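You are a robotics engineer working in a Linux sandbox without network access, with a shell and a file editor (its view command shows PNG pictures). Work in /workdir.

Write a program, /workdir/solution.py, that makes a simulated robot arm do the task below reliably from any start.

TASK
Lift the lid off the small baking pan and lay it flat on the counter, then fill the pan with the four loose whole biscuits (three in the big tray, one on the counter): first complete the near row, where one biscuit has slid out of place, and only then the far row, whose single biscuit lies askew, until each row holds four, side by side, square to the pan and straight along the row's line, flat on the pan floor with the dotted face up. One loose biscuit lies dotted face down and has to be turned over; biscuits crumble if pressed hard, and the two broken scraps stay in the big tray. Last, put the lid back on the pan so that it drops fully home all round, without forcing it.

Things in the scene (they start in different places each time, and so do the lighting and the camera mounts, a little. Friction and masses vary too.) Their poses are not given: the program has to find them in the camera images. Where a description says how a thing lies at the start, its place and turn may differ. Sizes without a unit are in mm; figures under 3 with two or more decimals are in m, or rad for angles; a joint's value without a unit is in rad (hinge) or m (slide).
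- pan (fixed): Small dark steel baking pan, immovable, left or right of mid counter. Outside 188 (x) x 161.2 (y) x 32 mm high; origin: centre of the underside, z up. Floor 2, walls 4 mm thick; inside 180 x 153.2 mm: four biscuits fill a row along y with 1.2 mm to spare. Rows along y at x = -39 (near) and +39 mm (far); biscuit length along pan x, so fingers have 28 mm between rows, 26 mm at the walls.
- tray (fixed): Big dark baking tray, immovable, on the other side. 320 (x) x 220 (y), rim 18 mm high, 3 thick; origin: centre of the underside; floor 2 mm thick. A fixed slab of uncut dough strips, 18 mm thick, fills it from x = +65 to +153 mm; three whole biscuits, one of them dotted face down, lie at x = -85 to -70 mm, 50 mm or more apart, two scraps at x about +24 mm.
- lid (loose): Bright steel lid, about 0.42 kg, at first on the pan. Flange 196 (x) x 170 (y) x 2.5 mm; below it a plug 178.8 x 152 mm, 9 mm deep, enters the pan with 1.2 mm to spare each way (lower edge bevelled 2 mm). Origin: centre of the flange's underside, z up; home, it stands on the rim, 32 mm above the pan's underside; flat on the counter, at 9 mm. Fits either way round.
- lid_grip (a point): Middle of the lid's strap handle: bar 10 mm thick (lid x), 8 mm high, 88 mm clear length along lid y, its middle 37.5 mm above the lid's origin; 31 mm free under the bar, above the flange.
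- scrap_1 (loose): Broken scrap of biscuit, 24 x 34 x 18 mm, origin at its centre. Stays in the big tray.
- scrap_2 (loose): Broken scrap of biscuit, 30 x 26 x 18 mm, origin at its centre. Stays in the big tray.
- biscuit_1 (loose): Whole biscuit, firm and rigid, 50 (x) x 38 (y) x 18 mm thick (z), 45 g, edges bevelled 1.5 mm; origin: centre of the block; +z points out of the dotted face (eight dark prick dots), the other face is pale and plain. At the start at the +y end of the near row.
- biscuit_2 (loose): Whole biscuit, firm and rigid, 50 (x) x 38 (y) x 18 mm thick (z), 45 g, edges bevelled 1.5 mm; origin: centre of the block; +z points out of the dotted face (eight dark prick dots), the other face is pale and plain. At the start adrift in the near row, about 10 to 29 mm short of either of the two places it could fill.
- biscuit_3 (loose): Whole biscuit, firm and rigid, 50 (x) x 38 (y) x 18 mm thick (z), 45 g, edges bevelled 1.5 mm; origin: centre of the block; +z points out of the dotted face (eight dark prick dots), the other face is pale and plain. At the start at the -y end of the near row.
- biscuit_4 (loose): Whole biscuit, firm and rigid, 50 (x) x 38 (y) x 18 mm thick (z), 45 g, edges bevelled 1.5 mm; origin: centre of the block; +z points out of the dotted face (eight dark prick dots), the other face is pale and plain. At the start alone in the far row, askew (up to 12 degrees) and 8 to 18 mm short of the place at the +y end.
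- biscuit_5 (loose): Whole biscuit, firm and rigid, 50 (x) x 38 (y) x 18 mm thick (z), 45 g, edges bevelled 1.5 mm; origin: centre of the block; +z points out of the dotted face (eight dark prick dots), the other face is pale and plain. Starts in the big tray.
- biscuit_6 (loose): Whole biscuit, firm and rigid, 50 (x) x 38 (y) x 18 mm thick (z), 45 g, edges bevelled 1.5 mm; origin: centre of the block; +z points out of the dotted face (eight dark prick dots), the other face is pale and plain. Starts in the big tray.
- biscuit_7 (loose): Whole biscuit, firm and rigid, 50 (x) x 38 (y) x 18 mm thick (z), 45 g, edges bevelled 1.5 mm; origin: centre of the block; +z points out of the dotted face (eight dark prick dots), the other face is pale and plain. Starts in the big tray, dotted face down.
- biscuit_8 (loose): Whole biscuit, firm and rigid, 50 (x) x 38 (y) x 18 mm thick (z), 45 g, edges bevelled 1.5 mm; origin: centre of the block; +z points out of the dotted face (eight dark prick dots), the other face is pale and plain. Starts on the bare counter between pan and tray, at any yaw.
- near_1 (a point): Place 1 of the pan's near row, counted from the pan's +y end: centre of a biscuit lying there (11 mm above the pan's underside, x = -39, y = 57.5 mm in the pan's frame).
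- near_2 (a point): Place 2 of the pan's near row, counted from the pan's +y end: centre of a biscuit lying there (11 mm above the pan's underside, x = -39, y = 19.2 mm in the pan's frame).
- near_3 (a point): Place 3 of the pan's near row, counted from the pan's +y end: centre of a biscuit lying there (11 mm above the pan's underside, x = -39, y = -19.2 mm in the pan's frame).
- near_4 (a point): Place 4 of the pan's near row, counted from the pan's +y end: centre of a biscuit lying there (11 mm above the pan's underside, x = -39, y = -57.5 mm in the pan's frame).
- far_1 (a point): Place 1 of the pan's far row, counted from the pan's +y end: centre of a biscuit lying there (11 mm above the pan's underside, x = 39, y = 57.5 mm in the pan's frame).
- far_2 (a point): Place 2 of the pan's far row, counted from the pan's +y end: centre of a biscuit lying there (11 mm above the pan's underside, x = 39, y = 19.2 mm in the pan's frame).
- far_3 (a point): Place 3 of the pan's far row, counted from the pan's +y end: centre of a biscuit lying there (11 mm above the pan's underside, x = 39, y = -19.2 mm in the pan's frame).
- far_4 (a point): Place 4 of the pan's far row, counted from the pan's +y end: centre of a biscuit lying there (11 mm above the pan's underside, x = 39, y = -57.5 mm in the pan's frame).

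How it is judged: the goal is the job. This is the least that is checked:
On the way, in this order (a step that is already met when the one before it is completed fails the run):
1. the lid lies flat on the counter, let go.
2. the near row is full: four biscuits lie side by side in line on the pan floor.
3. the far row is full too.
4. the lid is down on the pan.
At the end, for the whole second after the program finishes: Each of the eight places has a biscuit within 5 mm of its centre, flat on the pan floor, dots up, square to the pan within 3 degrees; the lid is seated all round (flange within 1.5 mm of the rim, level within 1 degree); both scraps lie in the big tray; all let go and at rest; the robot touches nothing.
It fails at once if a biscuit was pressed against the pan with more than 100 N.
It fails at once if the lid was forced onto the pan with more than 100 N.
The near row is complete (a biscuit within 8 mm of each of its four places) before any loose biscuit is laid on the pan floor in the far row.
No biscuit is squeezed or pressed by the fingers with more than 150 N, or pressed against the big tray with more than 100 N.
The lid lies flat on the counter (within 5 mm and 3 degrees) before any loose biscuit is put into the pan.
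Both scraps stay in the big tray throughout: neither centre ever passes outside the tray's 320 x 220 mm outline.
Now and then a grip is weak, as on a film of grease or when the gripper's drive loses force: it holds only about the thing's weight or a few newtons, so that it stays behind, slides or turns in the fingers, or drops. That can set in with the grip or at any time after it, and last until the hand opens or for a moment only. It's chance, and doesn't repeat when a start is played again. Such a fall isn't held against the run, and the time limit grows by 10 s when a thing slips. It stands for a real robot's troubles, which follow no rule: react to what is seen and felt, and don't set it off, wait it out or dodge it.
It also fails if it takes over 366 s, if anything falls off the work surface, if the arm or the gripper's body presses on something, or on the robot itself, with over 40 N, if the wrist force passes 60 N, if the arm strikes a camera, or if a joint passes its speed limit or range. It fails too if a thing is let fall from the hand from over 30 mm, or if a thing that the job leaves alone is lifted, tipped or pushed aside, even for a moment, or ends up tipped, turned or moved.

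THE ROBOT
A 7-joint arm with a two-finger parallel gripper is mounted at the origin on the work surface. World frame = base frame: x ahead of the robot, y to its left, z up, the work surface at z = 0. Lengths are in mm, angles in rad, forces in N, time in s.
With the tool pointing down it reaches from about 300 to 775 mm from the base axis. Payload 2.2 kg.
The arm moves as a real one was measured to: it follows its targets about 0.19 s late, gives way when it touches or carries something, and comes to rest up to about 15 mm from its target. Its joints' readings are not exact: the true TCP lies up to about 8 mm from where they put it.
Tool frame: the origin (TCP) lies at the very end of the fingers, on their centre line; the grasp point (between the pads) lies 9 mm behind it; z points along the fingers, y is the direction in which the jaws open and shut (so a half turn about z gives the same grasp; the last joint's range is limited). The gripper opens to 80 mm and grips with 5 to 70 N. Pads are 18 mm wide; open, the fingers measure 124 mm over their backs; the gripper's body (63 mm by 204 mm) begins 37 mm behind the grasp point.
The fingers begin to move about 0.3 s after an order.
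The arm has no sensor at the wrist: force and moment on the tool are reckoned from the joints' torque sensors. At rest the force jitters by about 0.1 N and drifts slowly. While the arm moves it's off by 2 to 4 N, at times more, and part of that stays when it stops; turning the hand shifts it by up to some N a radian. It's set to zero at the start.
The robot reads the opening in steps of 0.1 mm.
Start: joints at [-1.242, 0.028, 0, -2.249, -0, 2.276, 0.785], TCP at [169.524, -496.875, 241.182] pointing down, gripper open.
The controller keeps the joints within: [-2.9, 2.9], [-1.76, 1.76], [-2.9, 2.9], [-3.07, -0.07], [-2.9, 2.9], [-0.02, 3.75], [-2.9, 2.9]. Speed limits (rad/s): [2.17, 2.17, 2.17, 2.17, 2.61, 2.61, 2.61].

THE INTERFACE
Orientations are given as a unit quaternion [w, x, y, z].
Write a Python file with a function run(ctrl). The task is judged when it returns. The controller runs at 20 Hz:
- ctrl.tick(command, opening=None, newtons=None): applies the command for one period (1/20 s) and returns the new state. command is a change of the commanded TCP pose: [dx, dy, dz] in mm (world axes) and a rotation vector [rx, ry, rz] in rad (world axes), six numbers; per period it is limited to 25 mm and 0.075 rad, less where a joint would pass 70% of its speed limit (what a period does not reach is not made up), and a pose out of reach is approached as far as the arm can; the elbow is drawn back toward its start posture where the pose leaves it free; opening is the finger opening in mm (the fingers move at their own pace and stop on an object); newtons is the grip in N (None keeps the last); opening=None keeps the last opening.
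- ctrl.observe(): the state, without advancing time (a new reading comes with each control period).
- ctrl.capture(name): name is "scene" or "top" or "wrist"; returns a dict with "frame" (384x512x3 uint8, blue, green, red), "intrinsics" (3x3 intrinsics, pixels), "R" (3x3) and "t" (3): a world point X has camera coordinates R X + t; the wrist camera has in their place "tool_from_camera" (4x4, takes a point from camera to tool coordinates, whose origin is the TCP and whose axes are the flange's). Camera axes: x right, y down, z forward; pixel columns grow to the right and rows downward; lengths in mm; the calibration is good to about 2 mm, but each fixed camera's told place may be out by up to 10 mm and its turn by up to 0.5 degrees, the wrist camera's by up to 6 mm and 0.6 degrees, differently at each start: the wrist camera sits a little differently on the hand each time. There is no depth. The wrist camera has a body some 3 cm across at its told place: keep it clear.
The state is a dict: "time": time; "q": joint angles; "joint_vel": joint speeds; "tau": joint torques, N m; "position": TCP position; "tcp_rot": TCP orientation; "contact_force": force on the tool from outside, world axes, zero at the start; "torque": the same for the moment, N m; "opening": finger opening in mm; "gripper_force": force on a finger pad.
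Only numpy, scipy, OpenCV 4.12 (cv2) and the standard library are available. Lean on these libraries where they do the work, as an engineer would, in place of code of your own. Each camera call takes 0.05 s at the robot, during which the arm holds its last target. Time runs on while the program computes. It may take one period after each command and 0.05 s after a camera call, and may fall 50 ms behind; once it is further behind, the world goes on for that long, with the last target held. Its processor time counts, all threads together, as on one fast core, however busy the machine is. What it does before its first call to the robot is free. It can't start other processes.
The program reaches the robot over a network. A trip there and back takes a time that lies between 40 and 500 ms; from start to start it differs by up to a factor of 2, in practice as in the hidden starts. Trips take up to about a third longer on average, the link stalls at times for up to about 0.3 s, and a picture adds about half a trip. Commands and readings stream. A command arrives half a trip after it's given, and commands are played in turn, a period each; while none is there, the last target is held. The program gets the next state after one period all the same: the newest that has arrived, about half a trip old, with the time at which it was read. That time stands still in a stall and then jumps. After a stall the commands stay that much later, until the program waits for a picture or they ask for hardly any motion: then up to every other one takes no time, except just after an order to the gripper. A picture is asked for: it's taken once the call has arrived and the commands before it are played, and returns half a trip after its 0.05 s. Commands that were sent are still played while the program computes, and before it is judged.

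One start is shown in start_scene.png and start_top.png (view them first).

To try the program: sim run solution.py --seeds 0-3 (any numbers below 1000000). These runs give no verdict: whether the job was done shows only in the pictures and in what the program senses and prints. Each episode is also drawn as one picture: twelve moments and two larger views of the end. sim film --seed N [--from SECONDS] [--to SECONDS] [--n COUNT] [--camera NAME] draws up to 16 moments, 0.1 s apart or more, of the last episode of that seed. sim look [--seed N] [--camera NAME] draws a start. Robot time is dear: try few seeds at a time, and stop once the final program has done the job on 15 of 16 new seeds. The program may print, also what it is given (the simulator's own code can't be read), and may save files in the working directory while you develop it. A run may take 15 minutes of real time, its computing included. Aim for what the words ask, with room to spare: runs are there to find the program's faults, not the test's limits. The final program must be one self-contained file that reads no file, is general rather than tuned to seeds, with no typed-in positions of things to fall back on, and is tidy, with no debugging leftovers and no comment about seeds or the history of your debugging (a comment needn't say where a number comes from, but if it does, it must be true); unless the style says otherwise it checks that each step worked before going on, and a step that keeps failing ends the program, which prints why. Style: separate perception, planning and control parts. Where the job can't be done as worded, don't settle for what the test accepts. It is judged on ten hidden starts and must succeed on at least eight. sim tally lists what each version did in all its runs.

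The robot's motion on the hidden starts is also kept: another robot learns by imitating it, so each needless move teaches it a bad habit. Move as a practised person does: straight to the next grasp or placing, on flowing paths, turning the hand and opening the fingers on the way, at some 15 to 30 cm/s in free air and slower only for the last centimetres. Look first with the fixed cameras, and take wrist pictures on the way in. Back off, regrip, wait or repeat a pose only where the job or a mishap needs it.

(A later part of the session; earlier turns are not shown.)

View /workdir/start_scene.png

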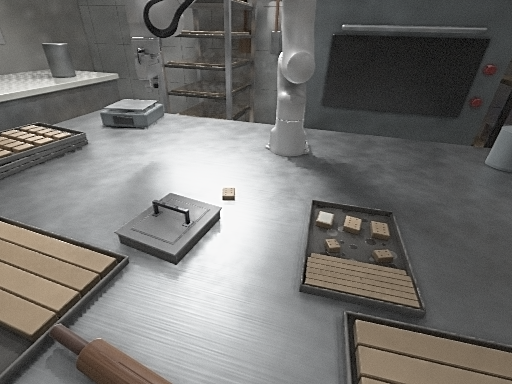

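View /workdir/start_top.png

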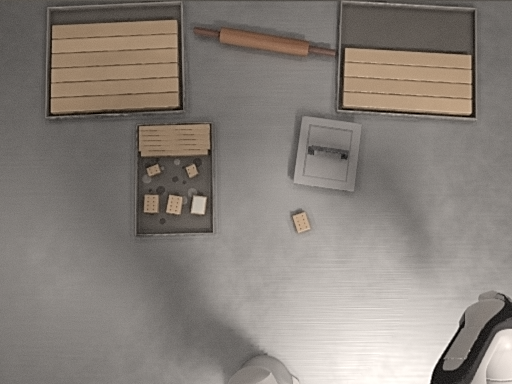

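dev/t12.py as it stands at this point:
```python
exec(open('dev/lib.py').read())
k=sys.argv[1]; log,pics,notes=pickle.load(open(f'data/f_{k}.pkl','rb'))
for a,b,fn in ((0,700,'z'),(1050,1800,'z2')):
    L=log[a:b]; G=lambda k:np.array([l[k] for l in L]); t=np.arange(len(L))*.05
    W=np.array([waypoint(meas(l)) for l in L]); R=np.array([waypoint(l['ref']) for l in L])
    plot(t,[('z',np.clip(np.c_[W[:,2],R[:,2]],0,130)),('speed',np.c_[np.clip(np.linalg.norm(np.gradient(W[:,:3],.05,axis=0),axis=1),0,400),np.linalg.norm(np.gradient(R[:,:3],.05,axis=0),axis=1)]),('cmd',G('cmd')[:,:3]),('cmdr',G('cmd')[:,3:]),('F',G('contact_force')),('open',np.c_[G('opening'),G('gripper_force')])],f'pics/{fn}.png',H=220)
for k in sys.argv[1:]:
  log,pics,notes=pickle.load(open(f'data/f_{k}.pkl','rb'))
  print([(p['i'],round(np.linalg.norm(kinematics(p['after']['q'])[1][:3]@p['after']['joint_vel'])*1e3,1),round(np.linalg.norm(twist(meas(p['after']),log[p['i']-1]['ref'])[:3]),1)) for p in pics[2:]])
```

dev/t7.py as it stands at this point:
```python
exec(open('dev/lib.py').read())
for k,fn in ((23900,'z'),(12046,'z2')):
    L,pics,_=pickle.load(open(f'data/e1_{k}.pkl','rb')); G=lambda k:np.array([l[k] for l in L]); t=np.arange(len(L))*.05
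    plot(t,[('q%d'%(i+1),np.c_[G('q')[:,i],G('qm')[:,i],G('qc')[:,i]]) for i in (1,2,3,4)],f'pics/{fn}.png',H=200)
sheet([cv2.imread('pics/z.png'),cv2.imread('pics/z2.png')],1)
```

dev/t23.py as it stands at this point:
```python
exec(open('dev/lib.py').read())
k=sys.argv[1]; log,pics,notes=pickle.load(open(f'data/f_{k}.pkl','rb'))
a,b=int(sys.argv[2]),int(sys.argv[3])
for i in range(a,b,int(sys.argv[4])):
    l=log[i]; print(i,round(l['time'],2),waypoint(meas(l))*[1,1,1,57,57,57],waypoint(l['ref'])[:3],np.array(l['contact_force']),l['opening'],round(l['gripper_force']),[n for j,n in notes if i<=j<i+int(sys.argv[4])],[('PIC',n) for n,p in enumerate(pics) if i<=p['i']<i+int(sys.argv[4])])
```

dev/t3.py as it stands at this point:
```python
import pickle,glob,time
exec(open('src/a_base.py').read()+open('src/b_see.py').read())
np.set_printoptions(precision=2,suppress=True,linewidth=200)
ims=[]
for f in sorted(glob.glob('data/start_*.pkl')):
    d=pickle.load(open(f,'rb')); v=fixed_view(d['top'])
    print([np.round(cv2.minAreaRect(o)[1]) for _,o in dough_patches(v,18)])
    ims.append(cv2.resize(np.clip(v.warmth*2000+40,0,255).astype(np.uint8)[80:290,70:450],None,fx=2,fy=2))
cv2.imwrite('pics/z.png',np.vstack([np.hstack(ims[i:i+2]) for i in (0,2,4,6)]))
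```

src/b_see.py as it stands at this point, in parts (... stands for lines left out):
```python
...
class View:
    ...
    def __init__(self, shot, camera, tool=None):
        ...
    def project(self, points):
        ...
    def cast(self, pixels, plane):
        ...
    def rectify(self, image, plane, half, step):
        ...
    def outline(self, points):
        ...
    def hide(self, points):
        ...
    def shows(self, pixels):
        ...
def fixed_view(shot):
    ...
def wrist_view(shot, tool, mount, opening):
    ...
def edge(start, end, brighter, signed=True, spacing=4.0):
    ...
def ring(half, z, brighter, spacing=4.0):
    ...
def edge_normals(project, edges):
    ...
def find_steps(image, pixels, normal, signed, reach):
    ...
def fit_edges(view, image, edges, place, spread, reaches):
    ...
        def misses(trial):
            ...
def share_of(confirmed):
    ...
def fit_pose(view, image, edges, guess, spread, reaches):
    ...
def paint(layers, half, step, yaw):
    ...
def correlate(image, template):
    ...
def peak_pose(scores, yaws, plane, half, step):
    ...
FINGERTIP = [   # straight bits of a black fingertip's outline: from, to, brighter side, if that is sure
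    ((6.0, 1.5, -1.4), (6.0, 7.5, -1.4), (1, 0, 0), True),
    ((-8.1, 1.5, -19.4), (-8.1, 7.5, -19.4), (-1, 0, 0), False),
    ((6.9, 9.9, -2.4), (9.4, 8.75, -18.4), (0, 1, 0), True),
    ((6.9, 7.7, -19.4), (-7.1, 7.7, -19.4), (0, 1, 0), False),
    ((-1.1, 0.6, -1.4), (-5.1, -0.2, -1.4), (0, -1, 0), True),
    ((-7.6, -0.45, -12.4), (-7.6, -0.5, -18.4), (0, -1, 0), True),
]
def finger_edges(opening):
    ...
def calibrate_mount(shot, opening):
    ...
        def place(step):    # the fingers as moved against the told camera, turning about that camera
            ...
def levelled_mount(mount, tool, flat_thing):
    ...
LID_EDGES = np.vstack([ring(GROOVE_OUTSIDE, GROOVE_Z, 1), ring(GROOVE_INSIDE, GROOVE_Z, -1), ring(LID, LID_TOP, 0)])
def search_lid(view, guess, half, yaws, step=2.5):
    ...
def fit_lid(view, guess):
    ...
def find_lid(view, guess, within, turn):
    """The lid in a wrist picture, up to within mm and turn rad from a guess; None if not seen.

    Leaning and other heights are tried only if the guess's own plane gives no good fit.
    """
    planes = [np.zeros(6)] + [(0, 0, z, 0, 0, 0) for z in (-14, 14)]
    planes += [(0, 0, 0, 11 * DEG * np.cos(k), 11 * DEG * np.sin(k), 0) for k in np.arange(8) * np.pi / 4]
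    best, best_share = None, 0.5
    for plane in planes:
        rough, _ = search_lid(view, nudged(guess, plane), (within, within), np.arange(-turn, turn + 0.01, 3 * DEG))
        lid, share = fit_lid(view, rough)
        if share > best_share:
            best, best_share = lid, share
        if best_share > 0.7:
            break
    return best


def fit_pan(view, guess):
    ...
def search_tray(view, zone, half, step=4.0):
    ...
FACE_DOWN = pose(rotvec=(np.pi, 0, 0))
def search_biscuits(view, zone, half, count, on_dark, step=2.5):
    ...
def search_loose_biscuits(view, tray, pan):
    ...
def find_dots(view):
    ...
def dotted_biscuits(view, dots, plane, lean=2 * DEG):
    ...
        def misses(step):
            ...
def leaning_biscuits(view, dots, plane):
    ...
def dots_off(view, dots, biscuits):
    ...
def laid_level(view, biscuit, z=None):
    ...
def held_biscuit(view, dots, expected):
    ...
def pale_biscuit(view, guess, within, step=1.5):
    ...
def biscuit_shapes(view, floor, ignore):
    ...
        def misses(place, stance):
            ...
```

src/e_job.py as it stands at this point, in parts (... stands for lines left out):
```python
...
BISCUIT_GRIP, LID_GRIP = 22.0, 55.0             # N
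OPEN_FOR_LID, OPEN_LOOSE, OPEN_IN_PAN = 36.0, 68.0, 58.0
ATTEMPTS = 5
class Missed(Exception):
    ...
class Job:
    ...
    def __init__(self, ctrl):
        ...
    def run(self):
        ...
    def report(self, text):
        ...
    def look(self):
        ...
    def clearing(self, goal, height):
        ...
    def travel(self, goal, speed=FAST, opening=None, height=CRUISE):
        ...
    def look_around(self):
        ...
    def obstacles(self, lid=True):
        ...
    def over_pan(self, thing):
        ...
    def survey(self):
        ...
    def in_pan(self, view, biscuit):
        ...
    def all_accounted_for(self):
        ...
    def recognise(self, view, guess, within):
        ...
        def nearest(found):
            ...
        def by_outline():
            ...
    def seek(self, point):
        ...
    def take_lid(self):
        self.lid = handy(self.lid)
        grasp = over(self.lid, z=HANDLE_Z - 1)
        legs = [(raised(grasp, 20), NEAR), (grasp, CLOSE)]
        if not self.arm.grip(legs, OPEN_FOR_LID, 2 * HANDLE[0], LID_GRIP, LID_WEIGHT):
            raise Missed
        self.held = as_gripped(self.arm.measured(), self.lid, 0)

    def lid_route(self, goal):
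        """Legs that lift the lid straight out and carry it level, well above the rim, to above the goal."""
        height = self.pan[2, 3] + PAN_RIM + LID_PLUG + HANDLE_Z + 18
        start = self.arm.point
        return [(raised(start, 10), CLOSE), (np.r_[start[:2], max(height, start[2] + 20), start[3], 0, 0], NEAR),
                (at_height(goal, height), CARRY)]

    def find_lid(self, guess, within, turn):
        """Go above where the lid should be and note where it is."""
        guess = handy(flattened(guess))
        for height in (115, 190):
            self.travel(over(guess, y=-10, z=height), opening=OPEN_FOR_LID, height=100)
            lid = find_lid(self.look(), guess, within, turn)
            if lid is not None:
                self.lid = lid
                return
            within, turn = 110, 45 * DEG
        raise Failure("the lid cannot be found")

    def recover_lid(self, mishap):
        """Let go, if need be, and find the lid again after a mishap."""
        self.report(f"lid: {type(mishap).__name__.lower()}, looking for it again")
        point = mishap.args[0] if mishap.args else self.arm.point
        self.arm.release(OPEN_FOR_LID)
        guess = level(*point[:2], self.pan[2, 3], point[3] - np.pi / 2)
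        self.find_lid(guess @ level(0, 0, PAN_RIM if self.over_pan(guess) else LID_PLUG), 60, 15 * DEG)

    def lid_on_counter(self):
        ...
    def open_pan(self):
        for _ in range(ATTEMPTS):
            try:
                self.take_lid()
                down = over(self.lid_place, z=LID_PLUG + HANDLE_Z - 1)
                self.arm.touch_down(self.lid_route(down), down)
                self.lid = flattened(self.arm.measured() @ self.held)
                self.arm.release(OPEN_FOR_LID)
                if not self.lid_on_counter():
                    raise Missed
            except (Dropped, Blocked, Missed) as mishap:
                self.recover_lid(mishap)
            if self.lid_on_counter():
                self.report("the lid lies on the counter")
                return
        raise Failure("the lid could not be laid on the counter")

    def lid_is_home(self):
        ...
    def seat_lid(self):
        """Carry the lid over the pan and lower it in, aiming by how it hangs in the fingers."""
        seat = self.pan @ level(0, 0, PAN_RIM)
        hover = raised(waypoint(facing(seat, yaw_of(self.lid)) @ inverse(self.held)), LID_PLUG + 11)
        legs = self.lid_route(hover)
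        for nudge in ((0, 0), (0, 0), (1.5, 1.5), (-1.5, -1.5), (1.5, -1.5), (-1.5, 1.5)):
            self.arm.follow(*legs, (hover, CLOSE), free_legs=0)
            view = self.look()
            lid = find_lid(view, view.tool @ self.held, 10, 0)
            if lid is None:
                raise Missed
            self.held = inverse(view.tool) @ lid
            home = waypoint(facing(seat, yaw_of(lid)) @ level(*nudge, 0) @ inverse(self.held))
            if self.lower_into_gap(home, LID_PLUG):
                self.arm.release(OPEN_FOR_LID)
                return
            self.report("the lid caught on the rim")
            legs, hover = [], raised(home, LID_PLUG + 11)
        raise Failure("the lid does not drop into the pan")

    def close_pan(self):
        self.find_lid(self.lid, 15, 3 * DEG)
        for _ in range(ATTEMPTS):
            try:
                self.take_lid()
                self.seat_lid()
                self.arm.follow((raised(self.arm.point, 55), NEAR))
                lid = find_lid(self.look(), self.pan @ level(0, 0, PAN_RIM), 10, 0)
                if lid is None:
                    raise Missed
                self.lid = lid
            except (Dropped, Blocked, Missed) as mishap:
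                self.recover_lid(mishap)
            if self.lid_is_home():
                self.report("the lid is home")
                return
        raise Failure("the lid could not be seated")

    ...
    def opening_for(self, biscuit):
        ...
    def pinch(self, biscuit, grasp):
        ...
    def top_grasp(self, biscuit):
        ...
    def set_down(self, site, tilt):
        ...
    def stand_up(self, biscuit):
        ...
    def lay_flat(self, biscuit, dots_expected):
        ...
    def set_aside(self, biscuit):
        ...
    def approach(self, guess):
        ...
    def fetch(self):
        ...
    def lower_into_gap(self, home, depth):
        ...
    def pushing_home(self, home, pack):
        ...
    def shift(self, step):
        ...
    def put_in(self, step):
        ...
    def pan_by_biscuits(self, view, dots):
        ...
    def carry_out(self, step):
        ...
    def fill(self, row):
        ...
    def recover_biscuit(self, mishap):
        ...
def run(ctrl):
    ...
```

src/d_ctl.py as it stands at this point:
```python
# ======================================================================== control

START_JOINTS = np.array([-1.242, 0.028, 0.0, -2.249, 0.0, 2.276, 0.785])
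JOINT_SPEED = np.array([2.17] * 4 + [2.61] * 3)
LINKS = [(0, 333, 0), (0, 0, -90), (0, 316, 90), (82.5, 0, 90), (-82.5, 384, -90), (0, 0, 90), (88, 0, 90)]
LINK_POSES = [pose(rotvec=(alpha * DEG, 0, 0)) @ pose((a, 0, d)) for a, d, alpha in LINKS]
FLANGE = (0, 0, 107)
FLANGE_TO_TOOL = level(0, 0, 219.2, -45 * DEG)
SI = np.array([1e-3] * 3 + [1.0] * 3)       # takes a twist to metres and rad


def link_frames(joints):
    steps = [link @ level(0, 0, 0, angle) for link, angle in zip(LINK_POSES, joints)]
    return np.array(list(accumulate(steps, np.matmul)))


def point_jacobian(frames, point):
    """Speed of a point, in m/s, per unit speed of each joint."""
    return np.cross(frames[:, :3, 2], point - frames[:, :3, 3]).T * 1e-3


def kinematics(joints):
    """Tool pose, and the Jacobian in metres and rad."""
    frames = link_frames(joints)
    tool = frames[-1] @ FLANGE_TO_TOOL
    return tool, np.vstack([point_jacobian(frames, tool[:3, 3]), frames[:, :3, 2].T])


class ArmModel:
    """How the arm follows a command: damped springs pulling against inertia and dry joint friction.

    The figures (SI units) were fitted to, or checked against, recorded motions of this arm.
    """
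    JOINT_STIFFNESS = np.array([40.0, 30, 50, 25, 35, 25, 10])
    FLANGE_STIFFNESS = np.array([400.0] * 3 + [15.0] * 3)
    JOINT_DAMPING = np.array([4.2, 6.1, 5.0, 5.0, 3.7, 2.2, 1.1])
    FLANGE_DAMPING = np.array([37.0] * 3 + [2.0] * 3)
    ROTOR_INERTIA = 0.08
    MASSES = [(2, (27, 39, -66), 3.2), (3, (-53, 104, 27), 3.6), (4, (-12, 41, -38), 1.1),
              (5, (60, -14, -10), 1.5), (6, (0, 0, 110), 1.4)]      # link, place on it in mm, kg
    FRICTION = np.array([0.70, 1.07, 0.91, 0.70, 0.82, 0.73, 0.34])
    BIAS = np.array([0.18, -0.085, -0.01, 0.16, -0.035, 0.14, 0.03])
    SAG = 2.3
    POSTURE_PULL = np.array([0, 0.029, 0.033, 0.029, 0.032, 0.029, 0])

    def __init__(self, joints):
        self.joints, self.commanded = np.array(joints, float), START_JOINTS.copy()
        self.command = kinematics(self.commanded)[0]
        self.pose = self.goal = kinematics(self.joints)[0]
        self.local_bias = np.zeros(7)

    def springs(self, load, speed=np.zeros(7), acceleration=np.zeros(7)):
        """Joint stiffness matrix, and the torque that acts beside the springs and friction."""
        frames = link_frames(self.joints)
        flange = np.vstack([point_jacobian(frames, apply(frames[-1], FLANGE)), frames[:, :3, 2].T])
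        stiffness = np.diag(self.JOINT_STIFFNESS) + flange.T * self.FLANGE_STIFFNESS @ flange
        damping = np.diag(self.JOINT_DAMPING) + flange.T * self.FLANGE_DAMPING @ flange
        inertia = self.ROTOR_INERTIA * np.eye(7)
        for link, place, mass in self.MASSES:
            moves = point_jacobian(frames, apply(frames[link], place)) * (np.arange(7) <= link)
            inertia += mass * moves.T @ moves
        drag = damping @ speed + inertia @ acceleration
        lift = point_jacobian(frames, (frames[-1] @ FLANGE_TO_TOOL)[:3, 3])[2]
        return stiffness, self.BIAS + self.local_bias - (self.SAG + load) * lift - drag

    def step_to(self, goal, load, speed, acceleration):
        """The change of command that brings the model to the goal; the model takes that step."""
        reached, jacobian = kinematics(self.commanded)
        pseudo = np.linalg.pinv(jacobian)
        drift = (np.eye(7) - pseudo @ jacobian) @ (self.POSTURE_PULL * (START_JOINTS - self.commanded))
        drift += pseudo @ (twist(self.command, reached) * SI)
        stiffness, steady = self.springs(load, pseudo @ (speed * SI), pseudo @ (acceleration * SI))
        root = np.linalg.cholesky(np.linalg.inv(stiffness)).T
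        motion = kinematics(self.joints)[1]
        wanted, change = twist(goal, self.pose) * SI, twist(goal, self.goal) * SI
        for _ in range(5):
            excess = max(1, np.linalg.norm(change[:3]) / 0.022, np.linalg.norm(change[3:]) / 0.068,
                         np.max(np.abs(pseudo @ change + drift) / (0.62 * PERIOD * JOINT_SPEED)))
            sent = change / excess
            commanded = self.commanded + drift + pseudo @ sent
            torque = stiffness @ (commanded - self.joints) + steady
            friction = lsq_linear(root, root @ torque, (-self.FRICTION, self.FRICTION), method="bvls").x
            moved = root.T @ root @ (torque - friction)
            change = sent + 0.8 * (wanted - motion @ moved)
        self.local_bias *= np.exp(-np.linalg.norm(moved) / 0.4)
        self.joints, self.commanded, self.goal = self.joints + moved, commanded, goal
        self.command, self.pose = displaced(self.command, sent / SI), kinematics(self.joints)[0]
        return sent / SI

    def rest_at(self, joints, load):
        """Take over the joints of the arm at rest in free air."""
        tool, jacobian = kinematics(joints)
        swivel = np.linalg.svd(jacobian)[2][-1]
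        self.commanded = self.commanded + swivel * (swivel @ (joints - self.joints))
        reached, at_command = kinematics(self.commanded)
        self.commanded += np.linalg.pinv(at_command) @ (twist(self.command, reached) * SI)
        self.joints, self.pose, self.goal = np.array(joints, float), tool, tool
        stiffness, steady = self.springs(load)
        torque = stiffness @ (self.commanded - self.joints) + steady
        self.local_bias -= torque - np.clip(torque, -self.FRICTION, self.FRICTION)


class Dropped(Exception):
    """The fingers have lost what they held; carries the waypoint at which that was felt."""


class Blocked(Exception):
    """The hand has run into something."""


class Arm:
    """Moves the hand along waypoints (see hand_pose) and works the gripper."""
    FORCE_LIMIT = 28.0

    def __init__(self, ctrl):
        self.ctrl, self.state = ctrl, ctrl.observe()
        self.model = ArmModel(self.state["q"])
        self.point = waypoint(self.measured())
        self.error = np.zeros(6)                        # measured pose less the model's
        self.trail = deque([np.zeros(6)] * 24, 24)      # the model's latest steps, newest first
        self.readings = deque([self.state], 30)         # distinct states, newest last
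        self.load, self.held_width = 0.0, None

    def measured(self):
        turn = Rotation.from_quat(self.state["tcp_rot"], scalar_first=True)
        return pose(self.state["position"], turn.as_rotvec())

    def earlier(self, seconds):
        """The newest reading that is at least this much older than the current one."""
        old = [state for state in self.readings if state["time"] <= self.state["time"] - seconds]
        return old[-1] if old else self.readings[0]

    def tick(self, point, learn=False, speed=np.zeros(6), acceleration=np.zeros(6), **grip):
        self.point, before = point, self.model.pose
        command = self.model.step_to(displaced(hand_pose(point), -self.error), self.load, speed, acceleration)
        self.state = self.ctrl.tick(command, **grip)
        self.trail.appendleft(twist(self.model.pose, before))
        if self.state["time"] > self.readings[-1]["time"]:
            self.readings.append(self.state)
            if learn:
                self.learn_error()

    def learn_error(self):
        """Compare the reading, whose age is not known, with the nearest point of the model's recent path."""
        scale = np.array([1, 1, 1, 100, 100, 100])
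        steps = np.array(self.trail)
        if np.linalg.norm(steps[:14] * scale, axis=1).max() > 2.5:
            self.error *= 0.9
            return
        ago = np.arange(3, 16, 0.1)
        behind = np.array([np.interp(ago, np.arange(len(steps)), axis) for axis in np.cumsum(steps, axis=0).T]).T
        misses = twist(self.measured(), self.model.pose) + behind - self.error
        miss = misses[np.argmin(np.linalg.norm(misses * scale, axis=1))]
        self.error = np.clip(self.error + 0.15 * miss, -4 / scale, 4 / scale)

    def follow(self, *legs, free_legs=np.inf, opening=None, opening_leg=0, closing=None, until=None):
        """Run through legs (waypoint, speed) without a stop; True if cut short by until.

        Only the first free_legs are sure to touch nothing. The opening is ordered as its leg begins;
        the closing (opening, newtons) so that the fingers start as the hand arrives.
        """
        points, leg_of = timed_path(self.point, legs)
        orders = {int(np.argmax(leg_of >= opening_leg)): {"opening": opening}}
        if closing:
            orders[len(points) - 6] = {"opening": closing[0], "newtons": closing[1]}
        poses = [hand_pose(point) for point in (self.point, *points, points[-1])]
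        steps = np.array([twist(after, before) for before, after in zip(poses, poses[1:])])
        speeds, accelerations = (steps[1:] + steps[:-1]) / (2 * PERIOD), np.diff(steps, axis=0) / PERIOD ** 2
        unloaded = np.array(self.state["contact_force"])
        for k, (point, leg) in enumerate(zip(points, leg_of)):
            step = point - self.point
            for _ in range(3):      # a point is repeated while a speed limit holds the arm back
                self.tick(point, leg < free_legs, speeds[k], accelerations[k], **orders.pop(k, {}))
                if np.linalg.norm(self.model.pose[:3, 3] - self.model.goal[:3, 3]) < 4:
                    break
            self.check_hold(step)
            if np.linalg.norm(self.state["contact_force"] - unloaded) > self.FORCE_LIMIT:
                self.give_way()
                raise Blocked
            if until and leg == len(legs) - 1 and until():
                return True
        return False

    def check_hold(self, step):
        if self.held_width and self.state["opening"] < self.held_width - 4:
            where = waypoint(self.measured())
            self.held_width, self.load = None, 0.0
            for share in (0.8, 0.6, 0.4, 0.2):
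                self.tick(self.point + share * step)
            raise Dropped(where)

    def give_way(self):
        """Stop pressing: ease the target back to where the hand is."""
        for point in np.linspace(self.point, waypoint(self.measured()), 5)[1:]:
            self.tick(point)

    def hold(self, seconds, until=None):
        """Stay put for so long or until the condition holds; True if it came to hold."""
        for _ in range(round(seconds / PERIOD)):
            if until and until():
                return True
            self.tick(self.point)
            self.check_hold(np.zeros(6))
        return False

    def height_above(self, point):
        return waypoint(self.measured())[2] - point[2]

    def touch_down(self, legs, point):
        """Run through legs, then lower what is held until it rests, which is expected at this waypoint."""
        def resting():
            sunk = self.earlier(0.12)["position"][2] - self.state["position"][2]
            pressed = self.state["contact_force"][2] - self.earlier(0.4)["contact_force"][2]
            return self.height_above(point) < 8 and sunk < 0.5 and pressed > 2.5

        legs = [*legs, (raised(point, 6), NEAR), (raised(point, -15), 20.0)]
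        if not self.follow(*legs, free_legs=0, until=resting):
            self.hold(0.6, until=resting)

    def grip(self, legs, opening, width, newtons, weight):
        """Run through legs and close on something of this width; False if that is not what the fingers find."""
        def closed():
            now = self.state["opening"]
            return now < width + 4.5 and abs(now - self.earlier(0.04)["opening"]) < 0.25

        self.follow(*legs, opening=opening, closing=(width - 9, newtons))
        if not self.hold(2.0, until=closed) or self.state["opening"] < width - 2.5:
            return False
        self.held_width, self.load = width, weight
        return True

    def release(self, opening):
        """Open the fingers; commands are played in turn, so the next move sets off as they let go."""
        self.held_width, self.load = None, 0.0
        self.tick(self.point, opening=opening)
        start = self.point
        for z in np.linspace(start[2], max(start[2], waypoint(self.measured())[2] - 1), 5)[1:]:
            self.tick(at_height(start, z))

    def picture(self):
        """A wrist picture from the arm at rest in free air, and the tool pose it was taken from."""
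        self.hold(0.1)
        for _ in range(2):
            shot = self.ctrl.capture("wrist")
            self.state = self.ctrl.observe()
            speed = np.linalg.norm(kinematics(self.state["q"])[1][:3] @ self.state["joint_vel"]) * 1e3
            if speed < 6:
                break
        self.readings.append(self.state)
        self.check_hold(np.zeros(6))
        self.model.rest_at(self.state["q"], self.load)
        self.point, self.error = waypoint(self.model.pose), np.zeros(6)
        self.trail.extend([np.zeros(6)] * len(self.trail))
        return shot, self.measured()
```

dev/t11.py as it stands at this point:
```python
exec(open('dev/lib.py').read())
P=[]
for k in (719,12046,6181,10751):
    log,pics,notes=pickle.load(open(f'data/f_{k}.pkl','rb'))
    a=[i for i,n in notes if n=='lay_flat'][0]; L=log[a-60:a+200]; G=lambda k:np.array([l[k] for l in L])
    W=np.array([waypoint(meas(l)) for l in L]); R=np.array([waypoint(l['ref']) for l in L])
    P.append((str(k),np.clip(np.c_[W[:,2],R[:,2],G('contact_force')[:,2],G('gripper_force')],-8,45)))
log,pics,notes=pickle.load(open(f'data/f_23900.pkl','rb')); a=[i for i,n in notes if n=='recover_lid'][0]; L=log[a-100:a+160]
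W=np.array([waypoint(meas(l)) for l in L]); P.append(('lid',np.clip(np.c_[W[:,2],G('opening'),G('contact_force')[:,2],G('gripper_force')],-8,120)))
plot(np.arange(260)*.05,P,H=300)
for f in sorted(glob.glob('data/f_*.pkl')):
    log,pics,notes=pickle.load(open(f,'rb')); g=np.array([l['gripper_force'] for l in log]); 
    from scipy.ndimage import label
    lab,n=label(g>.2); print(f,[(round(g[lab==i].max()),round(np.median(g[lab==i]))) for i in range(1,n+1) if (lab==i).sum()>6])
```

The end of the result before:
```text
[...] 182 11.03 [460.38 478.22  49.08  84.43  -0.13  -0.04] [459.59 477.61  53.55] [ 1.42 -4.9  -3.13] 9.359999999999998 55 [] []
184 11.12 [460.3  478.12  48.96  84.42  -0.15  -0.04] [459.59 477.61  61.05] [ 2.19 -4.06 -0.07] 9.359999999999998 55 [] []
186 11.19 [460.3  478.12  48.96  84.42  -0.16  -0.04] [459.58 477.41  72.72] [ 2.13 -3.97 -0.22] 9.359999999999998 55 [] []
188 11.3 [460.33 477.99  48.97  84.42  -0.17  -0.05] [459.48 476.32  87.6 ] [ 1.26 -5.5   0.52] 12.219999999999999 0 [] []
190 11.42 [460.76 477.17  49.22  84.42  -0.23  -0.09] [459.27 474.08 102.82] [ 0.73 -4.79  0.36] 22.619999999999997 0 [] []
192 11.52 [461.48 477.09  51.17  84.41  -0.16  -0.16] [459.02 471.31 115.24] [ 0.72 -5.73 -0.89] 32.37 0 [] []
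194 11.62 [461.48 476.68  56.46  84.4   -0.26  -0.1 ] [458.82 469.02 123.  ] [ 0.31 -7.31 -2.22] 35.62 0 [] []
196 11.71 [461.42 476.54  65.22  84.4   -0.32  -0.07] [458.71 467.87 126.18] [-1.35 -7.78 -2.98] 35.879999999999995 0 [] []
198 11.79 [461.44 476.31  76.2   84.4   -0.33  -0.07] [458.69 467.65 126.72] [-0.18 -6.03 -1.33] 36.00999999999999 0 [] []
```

```bash
cd /workdir && python3 dev/t23.py 12700 164 172 1; python3 dev/t12.py 12700 5101 16084 14193 | sed 's/np.float64//g'
```

```text
164 10.12 [458.86 478.9   54.69  84.51  -0.22  -0.  ] [460.   480.    42.06] [ 0.31 -6.02 -4.6 ] 9.359999999999998 55 [] []
165 10.15 [459.04 478.54  52.95  84.49  -0.23  -0.  ] [460.   480.    41.06] [ 0.29 -5.43 -3.92] 9.359999999999998 55 [] []
166 10.2 [459.42 477.9   50.12  84.43  -0.24   0.  ] [460.   480.    40.06] [ 0.72 -6.22 -4.14] 9.359999999999998 55 [] []
167 10.22 [459.59 477.61  49.05  84.4   -0.25   0.  ] [460.   480.    39.06] [ -9.54 -12.79  32.8 ] 9.359999999999998 55 [] []
168 10.28 [460.   478.04  49.28  84.37  -0.16  -0.05] [459.9  479.4   41.56] [ 1.68 -5.36 -3.26] 9.359999999999998 55 [] []
169 10.37 [460.31 478.25  49.05  84.33  -0.12  -0.07] [459.8  478.8   44.05] [ 1.04 -6.18 -2.42] 9.359999999999998 55 [] []
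170 10.41 [460.34 478.28  49.04  84.32  -0.12  -0.07] [459.69 478.2   46.55] [-0.03 -7.01 -0.36] 9.359999999999998 55 [] []
171 10.47 [460.33 478.27  49.03  84.31  -0.12  -0.08] [459.59 477.61  49.05] [-0.05 -7.22  0.39] 9.359999999999998 55 [] []
[(75, (2.1), (1.8)), (201, (0.4), (2.2)), (232, (1.1), (1.2)), (328, (0.8), (2.0)), (368, (2.1), (0.6)), (462, (2.5), (1.7)), (511, (0.5), (1.9)), (575, (1.1), (1.5)), (664, (0.7), (1.1)), (743, (0.9), (1.9)), (763, (0.3), (1.1)), (848, (0.6), (1.0)), (927, (0.8), (1.9)), (1031, (0.1), (1.2)), (1086, (2.1), (1.3)), (1221, (0.2), (1.5)), (1242, (0.7), (1.7)), (1269, (0.5), (0.7)), (1346, (1.3), (0.6)), (1408, (0.9), (0.9)), (1468, (1.9), (1.5)), (1584, (0.7), (1.4)), (1647, (1.9), (1.2)), (1698, (12.1), (1.0)), (1698, (0.2), (1.5)), (1888, (4.9), (0.8)), (2032, (1.6), (1.0)), (2105, (1.5), (0.5)), (2185, (0.4), (1.0)), (2216, (1.2), (0.8)), (2301, (3.3), (3.2)), (2361, (0.9), (0.8))]
[(65, (1.0), (0.5)), (201, (0.7), (1.7)), (298, (1.3), (1.2)), (332, (7.9), (1.3)), (332, (1.2), (0.6)), (415, (6.4), (0.7)), (415, (0.3), (0.5)), (492, (0.6), (1.7)), (594, (1.1), (0.8)), (642, (8.6), (0.9)), (642, (0.8), (1.2)), (741, (1.0), (2.1)), (771, (0.8), (1.4)), (866, (0.5), (1.0)), (918, (6.6), (1.1)), (918, (0.5), (1.4)), (1016, (7.7), (1.1)), (1016, (0.4), (0.6)), (1079, (7.0), (0.7)), (1079, (1.3), (0.9)), (1122, (3.1), (1.2)), (1309, (5.0), (1.8)), (1425, (2.0), (1.1)), (1452, (0.9), (0.5)), (1533, (1.8), (0.6)), (1611, (0.5), (0.8)), (1640, (1.9), (0.7)), (1723, (3.9), (1.9)), (1787, (1.5), (1.0))]
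[(80, (3.2), (1.8)), (217, (1.3), (1.8)), (313, (1.9), (2.4)), (344, (0.5), (0.7)), (422, (1.2), (1.2)), (499, (0.4), (1.9)), (602, (0.3), (1.9)), (651, (5.5), (0.7)), (748, (7.3), (0.6)), (748, (1.0), (0.6)), (810, (6.2), (1.1)), (810, (0.6), (1.4)), (869, (3.1), (1.2)), (983, (1.0), (1.6)), (1046, (0.9), (1.4)), (1100, (0.6), (0.6)), (1215, (1.6), (0.6)), (1244, (0.9), (1.1)), (1428, (1.3), (1.0)), (1570, (0.7), (1.0)), (1649, (2.1), (0.9)), (1727, (2.0), (1.6)), (1758, (0.4), (0.7)), (1844, (2.8), (1.7)), (1927, (5.9), (2.0)), (2009, (3.8), (2.9)), (2069, (0.9), (1.6))]
[(68, (10.0), (0.7)), (68, (1.8), (0.3)), (174, (0.9), (1.5)), (194, (0.9), (1.3)), (330, (1.6), (1.7)), (427, (3.5), (1.1)), (465, (0.4), (0.6)), (580, (0.7), (2.0)), (648, (1.5), (0.7)), (725, (2.8), (1.4)), (828, (1.7), (0.7)), (883, (2.6), (1.1)), (964, (1.8), (1.5)), (984, (3.1), (1.1)), (1090, (1.5), (1.3)), (1152, (0.5), (1.3)), (1212, (1.8), (1.0)), (1318, (9.0), (0.4)), (1318, (0.5), (0.9)), (1381, (6.2), (0.8)), (1381, (0.9), (0.9)), (1431, (1.0), (1.2)), (1615, (11.5), (1.7)), (1615, (0.5), (1.8)), (1753, (1.0), (2.6)), (1827, (1.7), (1.3)), (1909, (0.4), (0.8)), (1939, (2.8), (1.0)), (2023, (4.2), (2.3)), (2106, (2.2), (1.0)), (2184, (1.4), (0.7)), (2262, (1.2), (0.6)), (2342, (2.0), (1.0)), (2428, (0.7), (0.8))]
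```

```bash
cd /workdir && cat > dev/t24.py <<'E'
exec(open('dev/lib.py').read())
ims=[]
for k,idx in (('14193',4),('14193',5),('16084',-2),('16084',-3)):
    log,pics,notes=pickle.load(open(f'data/f_{k}.pkl','rb'))
    mount,_=calibrate_mount(pics[1],80.0)
    def V(p,m): return wrist_view(p,meas(p['after']),m,p['after']['opening'])
    top=fixed_view(pics[0]); rough,_=search_lid(top, level(530,0,PAN_RIM), (180, 440), np.arange(-30, 30.1, 4) * DEG)
    v=V(pics[2],mount); lid=find_lid(v,rough,40,6*DEG); m=levelled_mount(mount,v.tool,lid)
    v=V(pics[idx],m); w=waypoint(v.tool); g=level(w[0],w[1],0,w[3]-np.pi/2)@level(0,10,12)
    print(k,show(g))
    ims.append(pics[idx]['frame'].copy())
    if k!='14193': continue
    planes = [np.zeros(6)] + [(0, 0, z, 0, 0, 0) for z in (-14, 14)]
    planes += [(0, 0, 10, 11 * DEG * np.cos(k), 11 * DEG * np.sin(k), 0) for k in np.arange(8) * np.pi / 4]
    for pl in planes:
        t=time.process_time(); r,s=search_lid(v,nudged(g,pl),(110,110),np.arange(-15,15.1,3)*DEG); t1=time.process_time(); f,sh=fit_lid(v,r)
        print('  ',round(s,2),show(r),show(f),round(sh,2),round(t1-t,2),round(time.process_time()-t1,2))
sheet(ims,2)
E
OMP_NUM_THREADS=1 python3 dev/t24.py
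```

View /workdir/pics/z.png

```text
14193 [ 433.95 -501.49   12.     13.77    0.      0.  ]
   0.63 [ 462.28 -407.03   12.     10.77    0.      0.  ] [ 455.84 -412.64   29.53   13.58    0.6    21.39] 0.21 0.07 0.02
   0.63 [ 470.16 -407.67   -2.     13.77    0.      0.  ] [ 475.87 -412.33   -1.96   13.32   -1.78   16.96] 0.19 0.07 0.02
   0.66 [ 456.83 -405.79   26.     10.77    0.      0.  ] [ 454.23 -407.6    29.6    14.01   -1.8     9.42] 0.39 0.07 0.02
   0.64 [ 454.78 -407.95   38.7    13.77    0.     11.  ] [ 454.39 -407.39   33.01   14.13   -2.58   10.95] 0.39 0.07 0.02
   0.67 [ 454.9  -406.69   28.07   11.3     8.15    7.41] [ 455.83 -412.65   29.47   13.56    0.55   21.4 ] 0.23 0.07 0.03
   0.67 [ 454.23 -409.     13.89   10.72   10.98   -0.58] [ 453.17 -412.37    8.44   12.89    4.42    9.53] 0.2 0.07 0.02
   0.56 [ 461.37 -408.53    3.79   10.24    7.34   -8.22] [ 452.84 -409.77    8.41   13.67    0.11   -1.47] 0.19 0.07 0.02
   0.6 [ 468.58 -422.25    8.64   -0.96   -2.83  -10.63] [ 467.23 -422.98    7.77   -2.38   -2.98   -7.17] 0.03 0.07 0.02
   0.55 [ 466.9  -403.63   17.62   14.3    -7.75   -7.83] [ 469.91 -405.55    7.62   16.75  -14.61   -4.42] 0.22 0.07 0.02
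   0.52 [ 460.79 -404.82   31.54   13.77  -11.      0.  ] [ 453.91 -403.43   48.53   15.08   -7.18    8.77] 0.46 0.07 0.02
   0.63 [ 455.32 -404.86   40.21   13.24   -7.75    7.83] [ 454.22 -404.33   46.26   14.82   -6.12   10.24] 0.42 0.07 0.02
14193 [ 433.39 -502.16   12.     13.77    0.      0.  ]
   0.78 [ 459.28 -408.3    12.     10.77    0.      0.  ] [ 454.77 -413.25   29.2    13.46    0.56   21.33] 0.24 0.07 0.02
   0.75 [ 464.74 -409.53   -2.     13.77    0.      0.  ] [ 474.39 -410.94   -6.28   13.04    2.78   14.65] 0.17 0.07 0.02
   0.83 [ 454.43 -409.49   26.     10.77    0.      0.  ] [ 454.75 -413.12   29.32   13.46    0.61   21.28] 0.25 0.07 0.02
   0.88 [ 454.22 -408.62   38.7    13.77    0.     11.  ] [ 454.76 -413.18   29.26   13.48    0.59   21.37] 0.23 0.07 0.02
   0.78 [ 452.5  -410.38   28.07   11.3     8.15    7.41] [ 454.75 -413.12   29.33   13.47    0.62   21.3 ] 0.25 0.07 0.02
   0.86 [ 451.29 -410.26   14.37   10.72   10.98   -0.58] [ 452.28 -415.75    1.93   13.44    6.57   16.27] 0.2 0.07 0.02
   0.77 [ 455.98 -410.34    4.46   10.25    7.34   -8.22] [ 452.34 -409.7    11.46   13.38    3.79   -6.9 ] 0.21 0.06 0.02
   0.74 [ 462.76 -401.47    4.35   -0.96   -2.83  -10.63] [ 461.95 -400.22    2.22   -1.56   -7.65   -8.91] 0.09 0.07 0.02
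   0.72 [ 464.5  -407.32   17.62   11.3    -8.15   -7.41] [ 473.83 -405.31    6.44   13.87   -1.36   -4.86] 0.11 0.07 0.02
   0.63 [ 462.61 -404.91   32.02   13.77  -11.     -0.  ] [ 450.88 -406.61   41.94   18.86  -31.94  -19.31] 0.1 0.07 0.02
   0.69 [ 455.37 -407.93   39.88   16.24   -8.15    7.41] [ 452.7  -405.29   41.64   14.72   -7.02    0.31] 0.37 0.06 0.02
16084 [449.28 324.73  12.     4.99   0.     0.  ]
16084 [417.1  520.35  12.     4.2    0.     0.  ]
```

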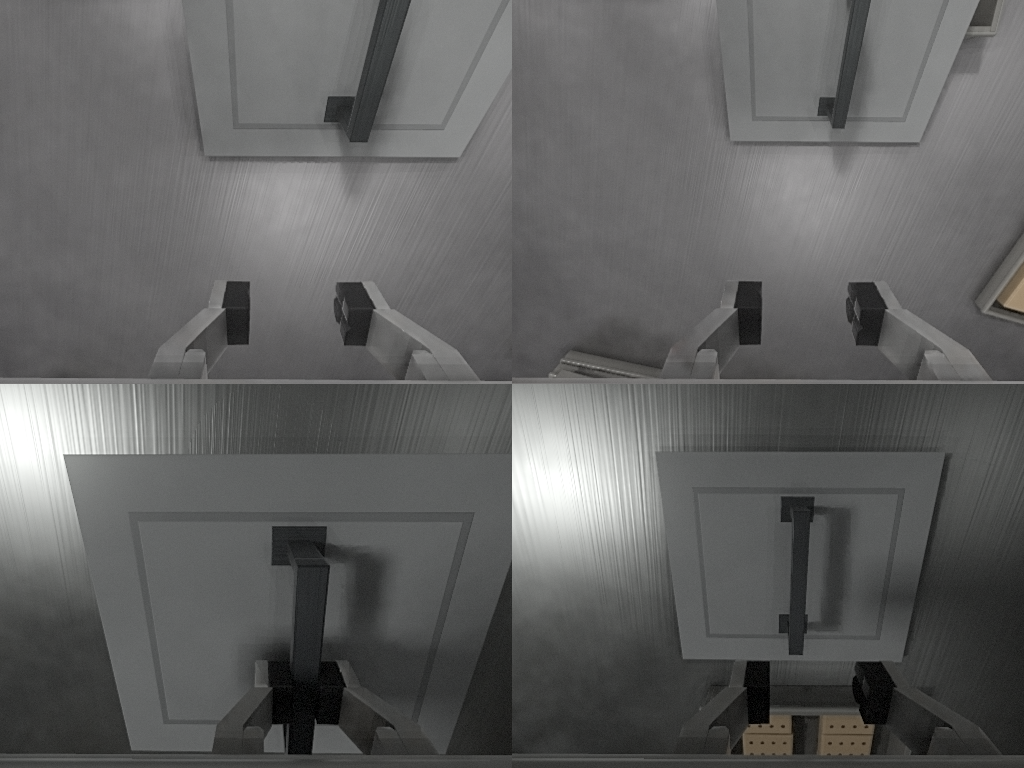

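```bash
cd /workdir && cat > dev/p2.py <<'E'
exec(open('dev/ed.py').read())
sub('src/b_see.py',("best, best_share = None, 0.5\n","best, best_share = None, 0.55\n"))
rep('src/e_job.py','        guess = handy(flattened(guess))\n','        raise Failure("the lid cannot be found")','''        for height in (115, 190, 115, 150):
            guess = handy(flattened(guess))
            self.travel(over(guess, y=-10, z=height), opening=OPEN_FOR_LID, height=100)
            view = self.look()
            lid = find_lid(view, guess, 45, turn)
            if lid is not None:
                self.lid = lid
                return
            guess, _ = search_lid(view, guess, (130, 130), np.arange(-44, 44.1, 4) * DEG)
            turn = 15 * DEG
''')
sub('src/e_job.py',
("def find_lid(self, guess, within, turn):","def look_for_lid(self, guess, turn):"),
("self.find_lid(guess @ level(0, 0, PAN_RIM if self.over_pan(guess) else LID_PLUG), 60, 15 * DEG)","self.look_for_lid(guess @ level(0, 0, PAN_RIM if self.over_pan(guess) else LID_PLUG), 15 * DEG)"),
("self.find_lid(self.lid, 15, 3 * DEG)","self.look_for_lid(self.lid, 3 * DEG)"),
("find_lid(view, view.tool @ self.held, 10, 0)","find_lid(view, view.tool @ self.held, 20, 0)"),
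('''        raise Failure("the lid does not drop into the pan")''','''        raise Missed'''),
("for nudge in ((0, 0), (0, 0), (1.5, 1.5), (-1.5, -1.5), (1.5, -1.5), (-1.5, 1.5)):","for nudge in ((0, 0), (1.5, 1.5), (-1.5, -1.5), (1.5, -1.5), (-1.5, 1.5)):"))
sub('src/d_ctl.py',
("legs = [*legs, (raised(point, 6), NEAR), (raised(point, -15), 20.0)]","legs = [*legs, (raised(point, 18), NEAR), (raised(point, 6), CLOSE), (raised(point, -15), 20.0)]"),
("""            if np.linalg.norm(self.state["contact_force"] - unloaded) > self.FORCE_LIMIT:
""","""            if all(np.linalg.norm(state["contact_force"] - unloaded) > self.FORCE_LIMIT
                   for state in (self.state, self.earlier(0.01))):
"""),
("self.hold(0.1)\n","self.hold(0.15)\n"))
E
python3 dev/p2.py; grep -n "touch_down" src/*.py
cat > dev/t25.py <<'E'
exec(open('dev/lib.py').read())
for f in sorted(glob.glob('data/f_*.pkl')):
    log,pics,notes=pickle.load(open(f,'rb'))
    mount,_=calibrate_mount(pics[1],80.0)
    def V(p,m): return wrist_view(p,meas(p['after']),m,p['after']['opening'])
    top=fixed_view(pics[0]); rough,_=search_lid(top, level(530,0,PAN_RIM), (180, 440), np.arange(-30, 30.1, 4) * DEG)
    v=V(pics[2],mount); lid=find_lid(v,rough,40,6*DEG); m=levelled_mount(mount,v.tool,lid)
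    lid,s0=fit_lid(V(pics[2],m),flattened(lid)); pan=flattened(lid)@level(0,0,-32); out=[];pale=[]
    for p in pics[3:]:
        v=V(p,m); w=waypoint(v.tool)
        if np.linalg.norm(w[:3]-over(pan,-5,-28,110)[:3])<8:
            q,s=fit_pose(v,v.gray,ring(PAN_INSIDE, PAN_RIM, 0, 3),pan,[1.0, 1.0, 0.5, 0.02 * DEG, 0.02 * DEG, 0.5 * DEG],(4,3,2)); out.append((s,*(inverse(pan)@q)[:3,3]))
        if abs(w[4]-FIRST_TILT)<.05 and w[2]>50:
            _f=fit_pose
            def fit_pose(*a):
                r=_f(*a); pale.append(round(r[1],2)); return r
            pale_biscuit(v,level(w[0],w[1],w[2]-55),28); fit_pose=_f
    out=np.array(out); print(f,round(s0,2),'pan share',out[:,0].min().round(2),out[:,0].max().round(2),'mean',out[:,1:].mean(0),'sd',out[:,1:].std(0),'pale',pale)
E
python3 dev/t25.py
```

```text
src/d_ctl.py:210:    def touch_down(self, legs, point):
src/e_job.py:203:                self.arm.touch_down(self.lid_route(down), down)
src/e_job.py:289:        self.arm.touch_down(legs, down)
data/f_10751.pkl 0.84 pan share 0.3 0.62 mean [-0.74  0.16  0.41] sd [1.48 0.45 0.35] pale [np.float64(0.98), np.float64(0.78)]
data/f_12046.pkl 0.9 pan share 0.41 1.0 mean [-0.93  1.05  0.58] sd [0.92 0.96 0.34] pale [np.float64(1.0), np.float64(1.0)]
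data/f_12700.pkl 0.95 pan share 0.91 1.0 mean [ 0.35 -0.23  1.12] sd [0.07 0.08 0.3 ] pale [np.float64(1.0), np.float64(1.0)]
data/f_14193.pkl 0.95 pan share 0.44 1.0 mean [1.35 1.28 0.59] sd [0.29 0.6  0.25] pale [np.float64(0.98)]
data/f_16084.pkl 0.89 pan share 0.99 1.0 mean [ 0.43 -0.27  0.85] sd [0.15 0.29 0.04] pale [np.float64(1.0), np.float64(1.0)]
data/f_16478.pkl 0.94 pan share 0.65 1.0 mean [-0.27  0.79  0.41] sd [0.23 0.49 0.35] pale [np.float64(1.0), np.float64(1.0)]
data/f_23900.pkl 0.91 pan share 0.72 1.0 mean [-0.87  0.38  0.96] sd [1.32 1.24 0.02] pale [np.float64(1.0), np.float64(1.0)]
data/f_2611.pkl 0.88 pan share 1.0 1.0 mean [-0.47  0.87  0.43] sd [0.21 0.32 0.21] pale [np.float64(0.89), np.float64(1.0)]
data/f_5101.pkl 0.93 pan share 0.97 1.0 mean [0.09 0.7  0.47] sd [0.11 0.24 0.04] pale [np.float64(1.0)]
data/f_6179.pkl 0.95 pan share 1.0 1.0 mean [-1.25  0.57  0.13] sd [0.42 0.83 0.35] pale [np.float64(0.95)]
data/f_6181.pkl 0.87 pan share 0.59 1.0 mean [-0.96 -0.24  0.54] sd [1.92 1.4  0.32] pale [np.float64(0.95)]
data/f_719.pkl 0.94 pan share 0.22 0.62 mean [-0.16  0.55 -0.01] sd [0.19 0.39 0.42] pale [np.float64(1.0), np.float64(1.0)]
```

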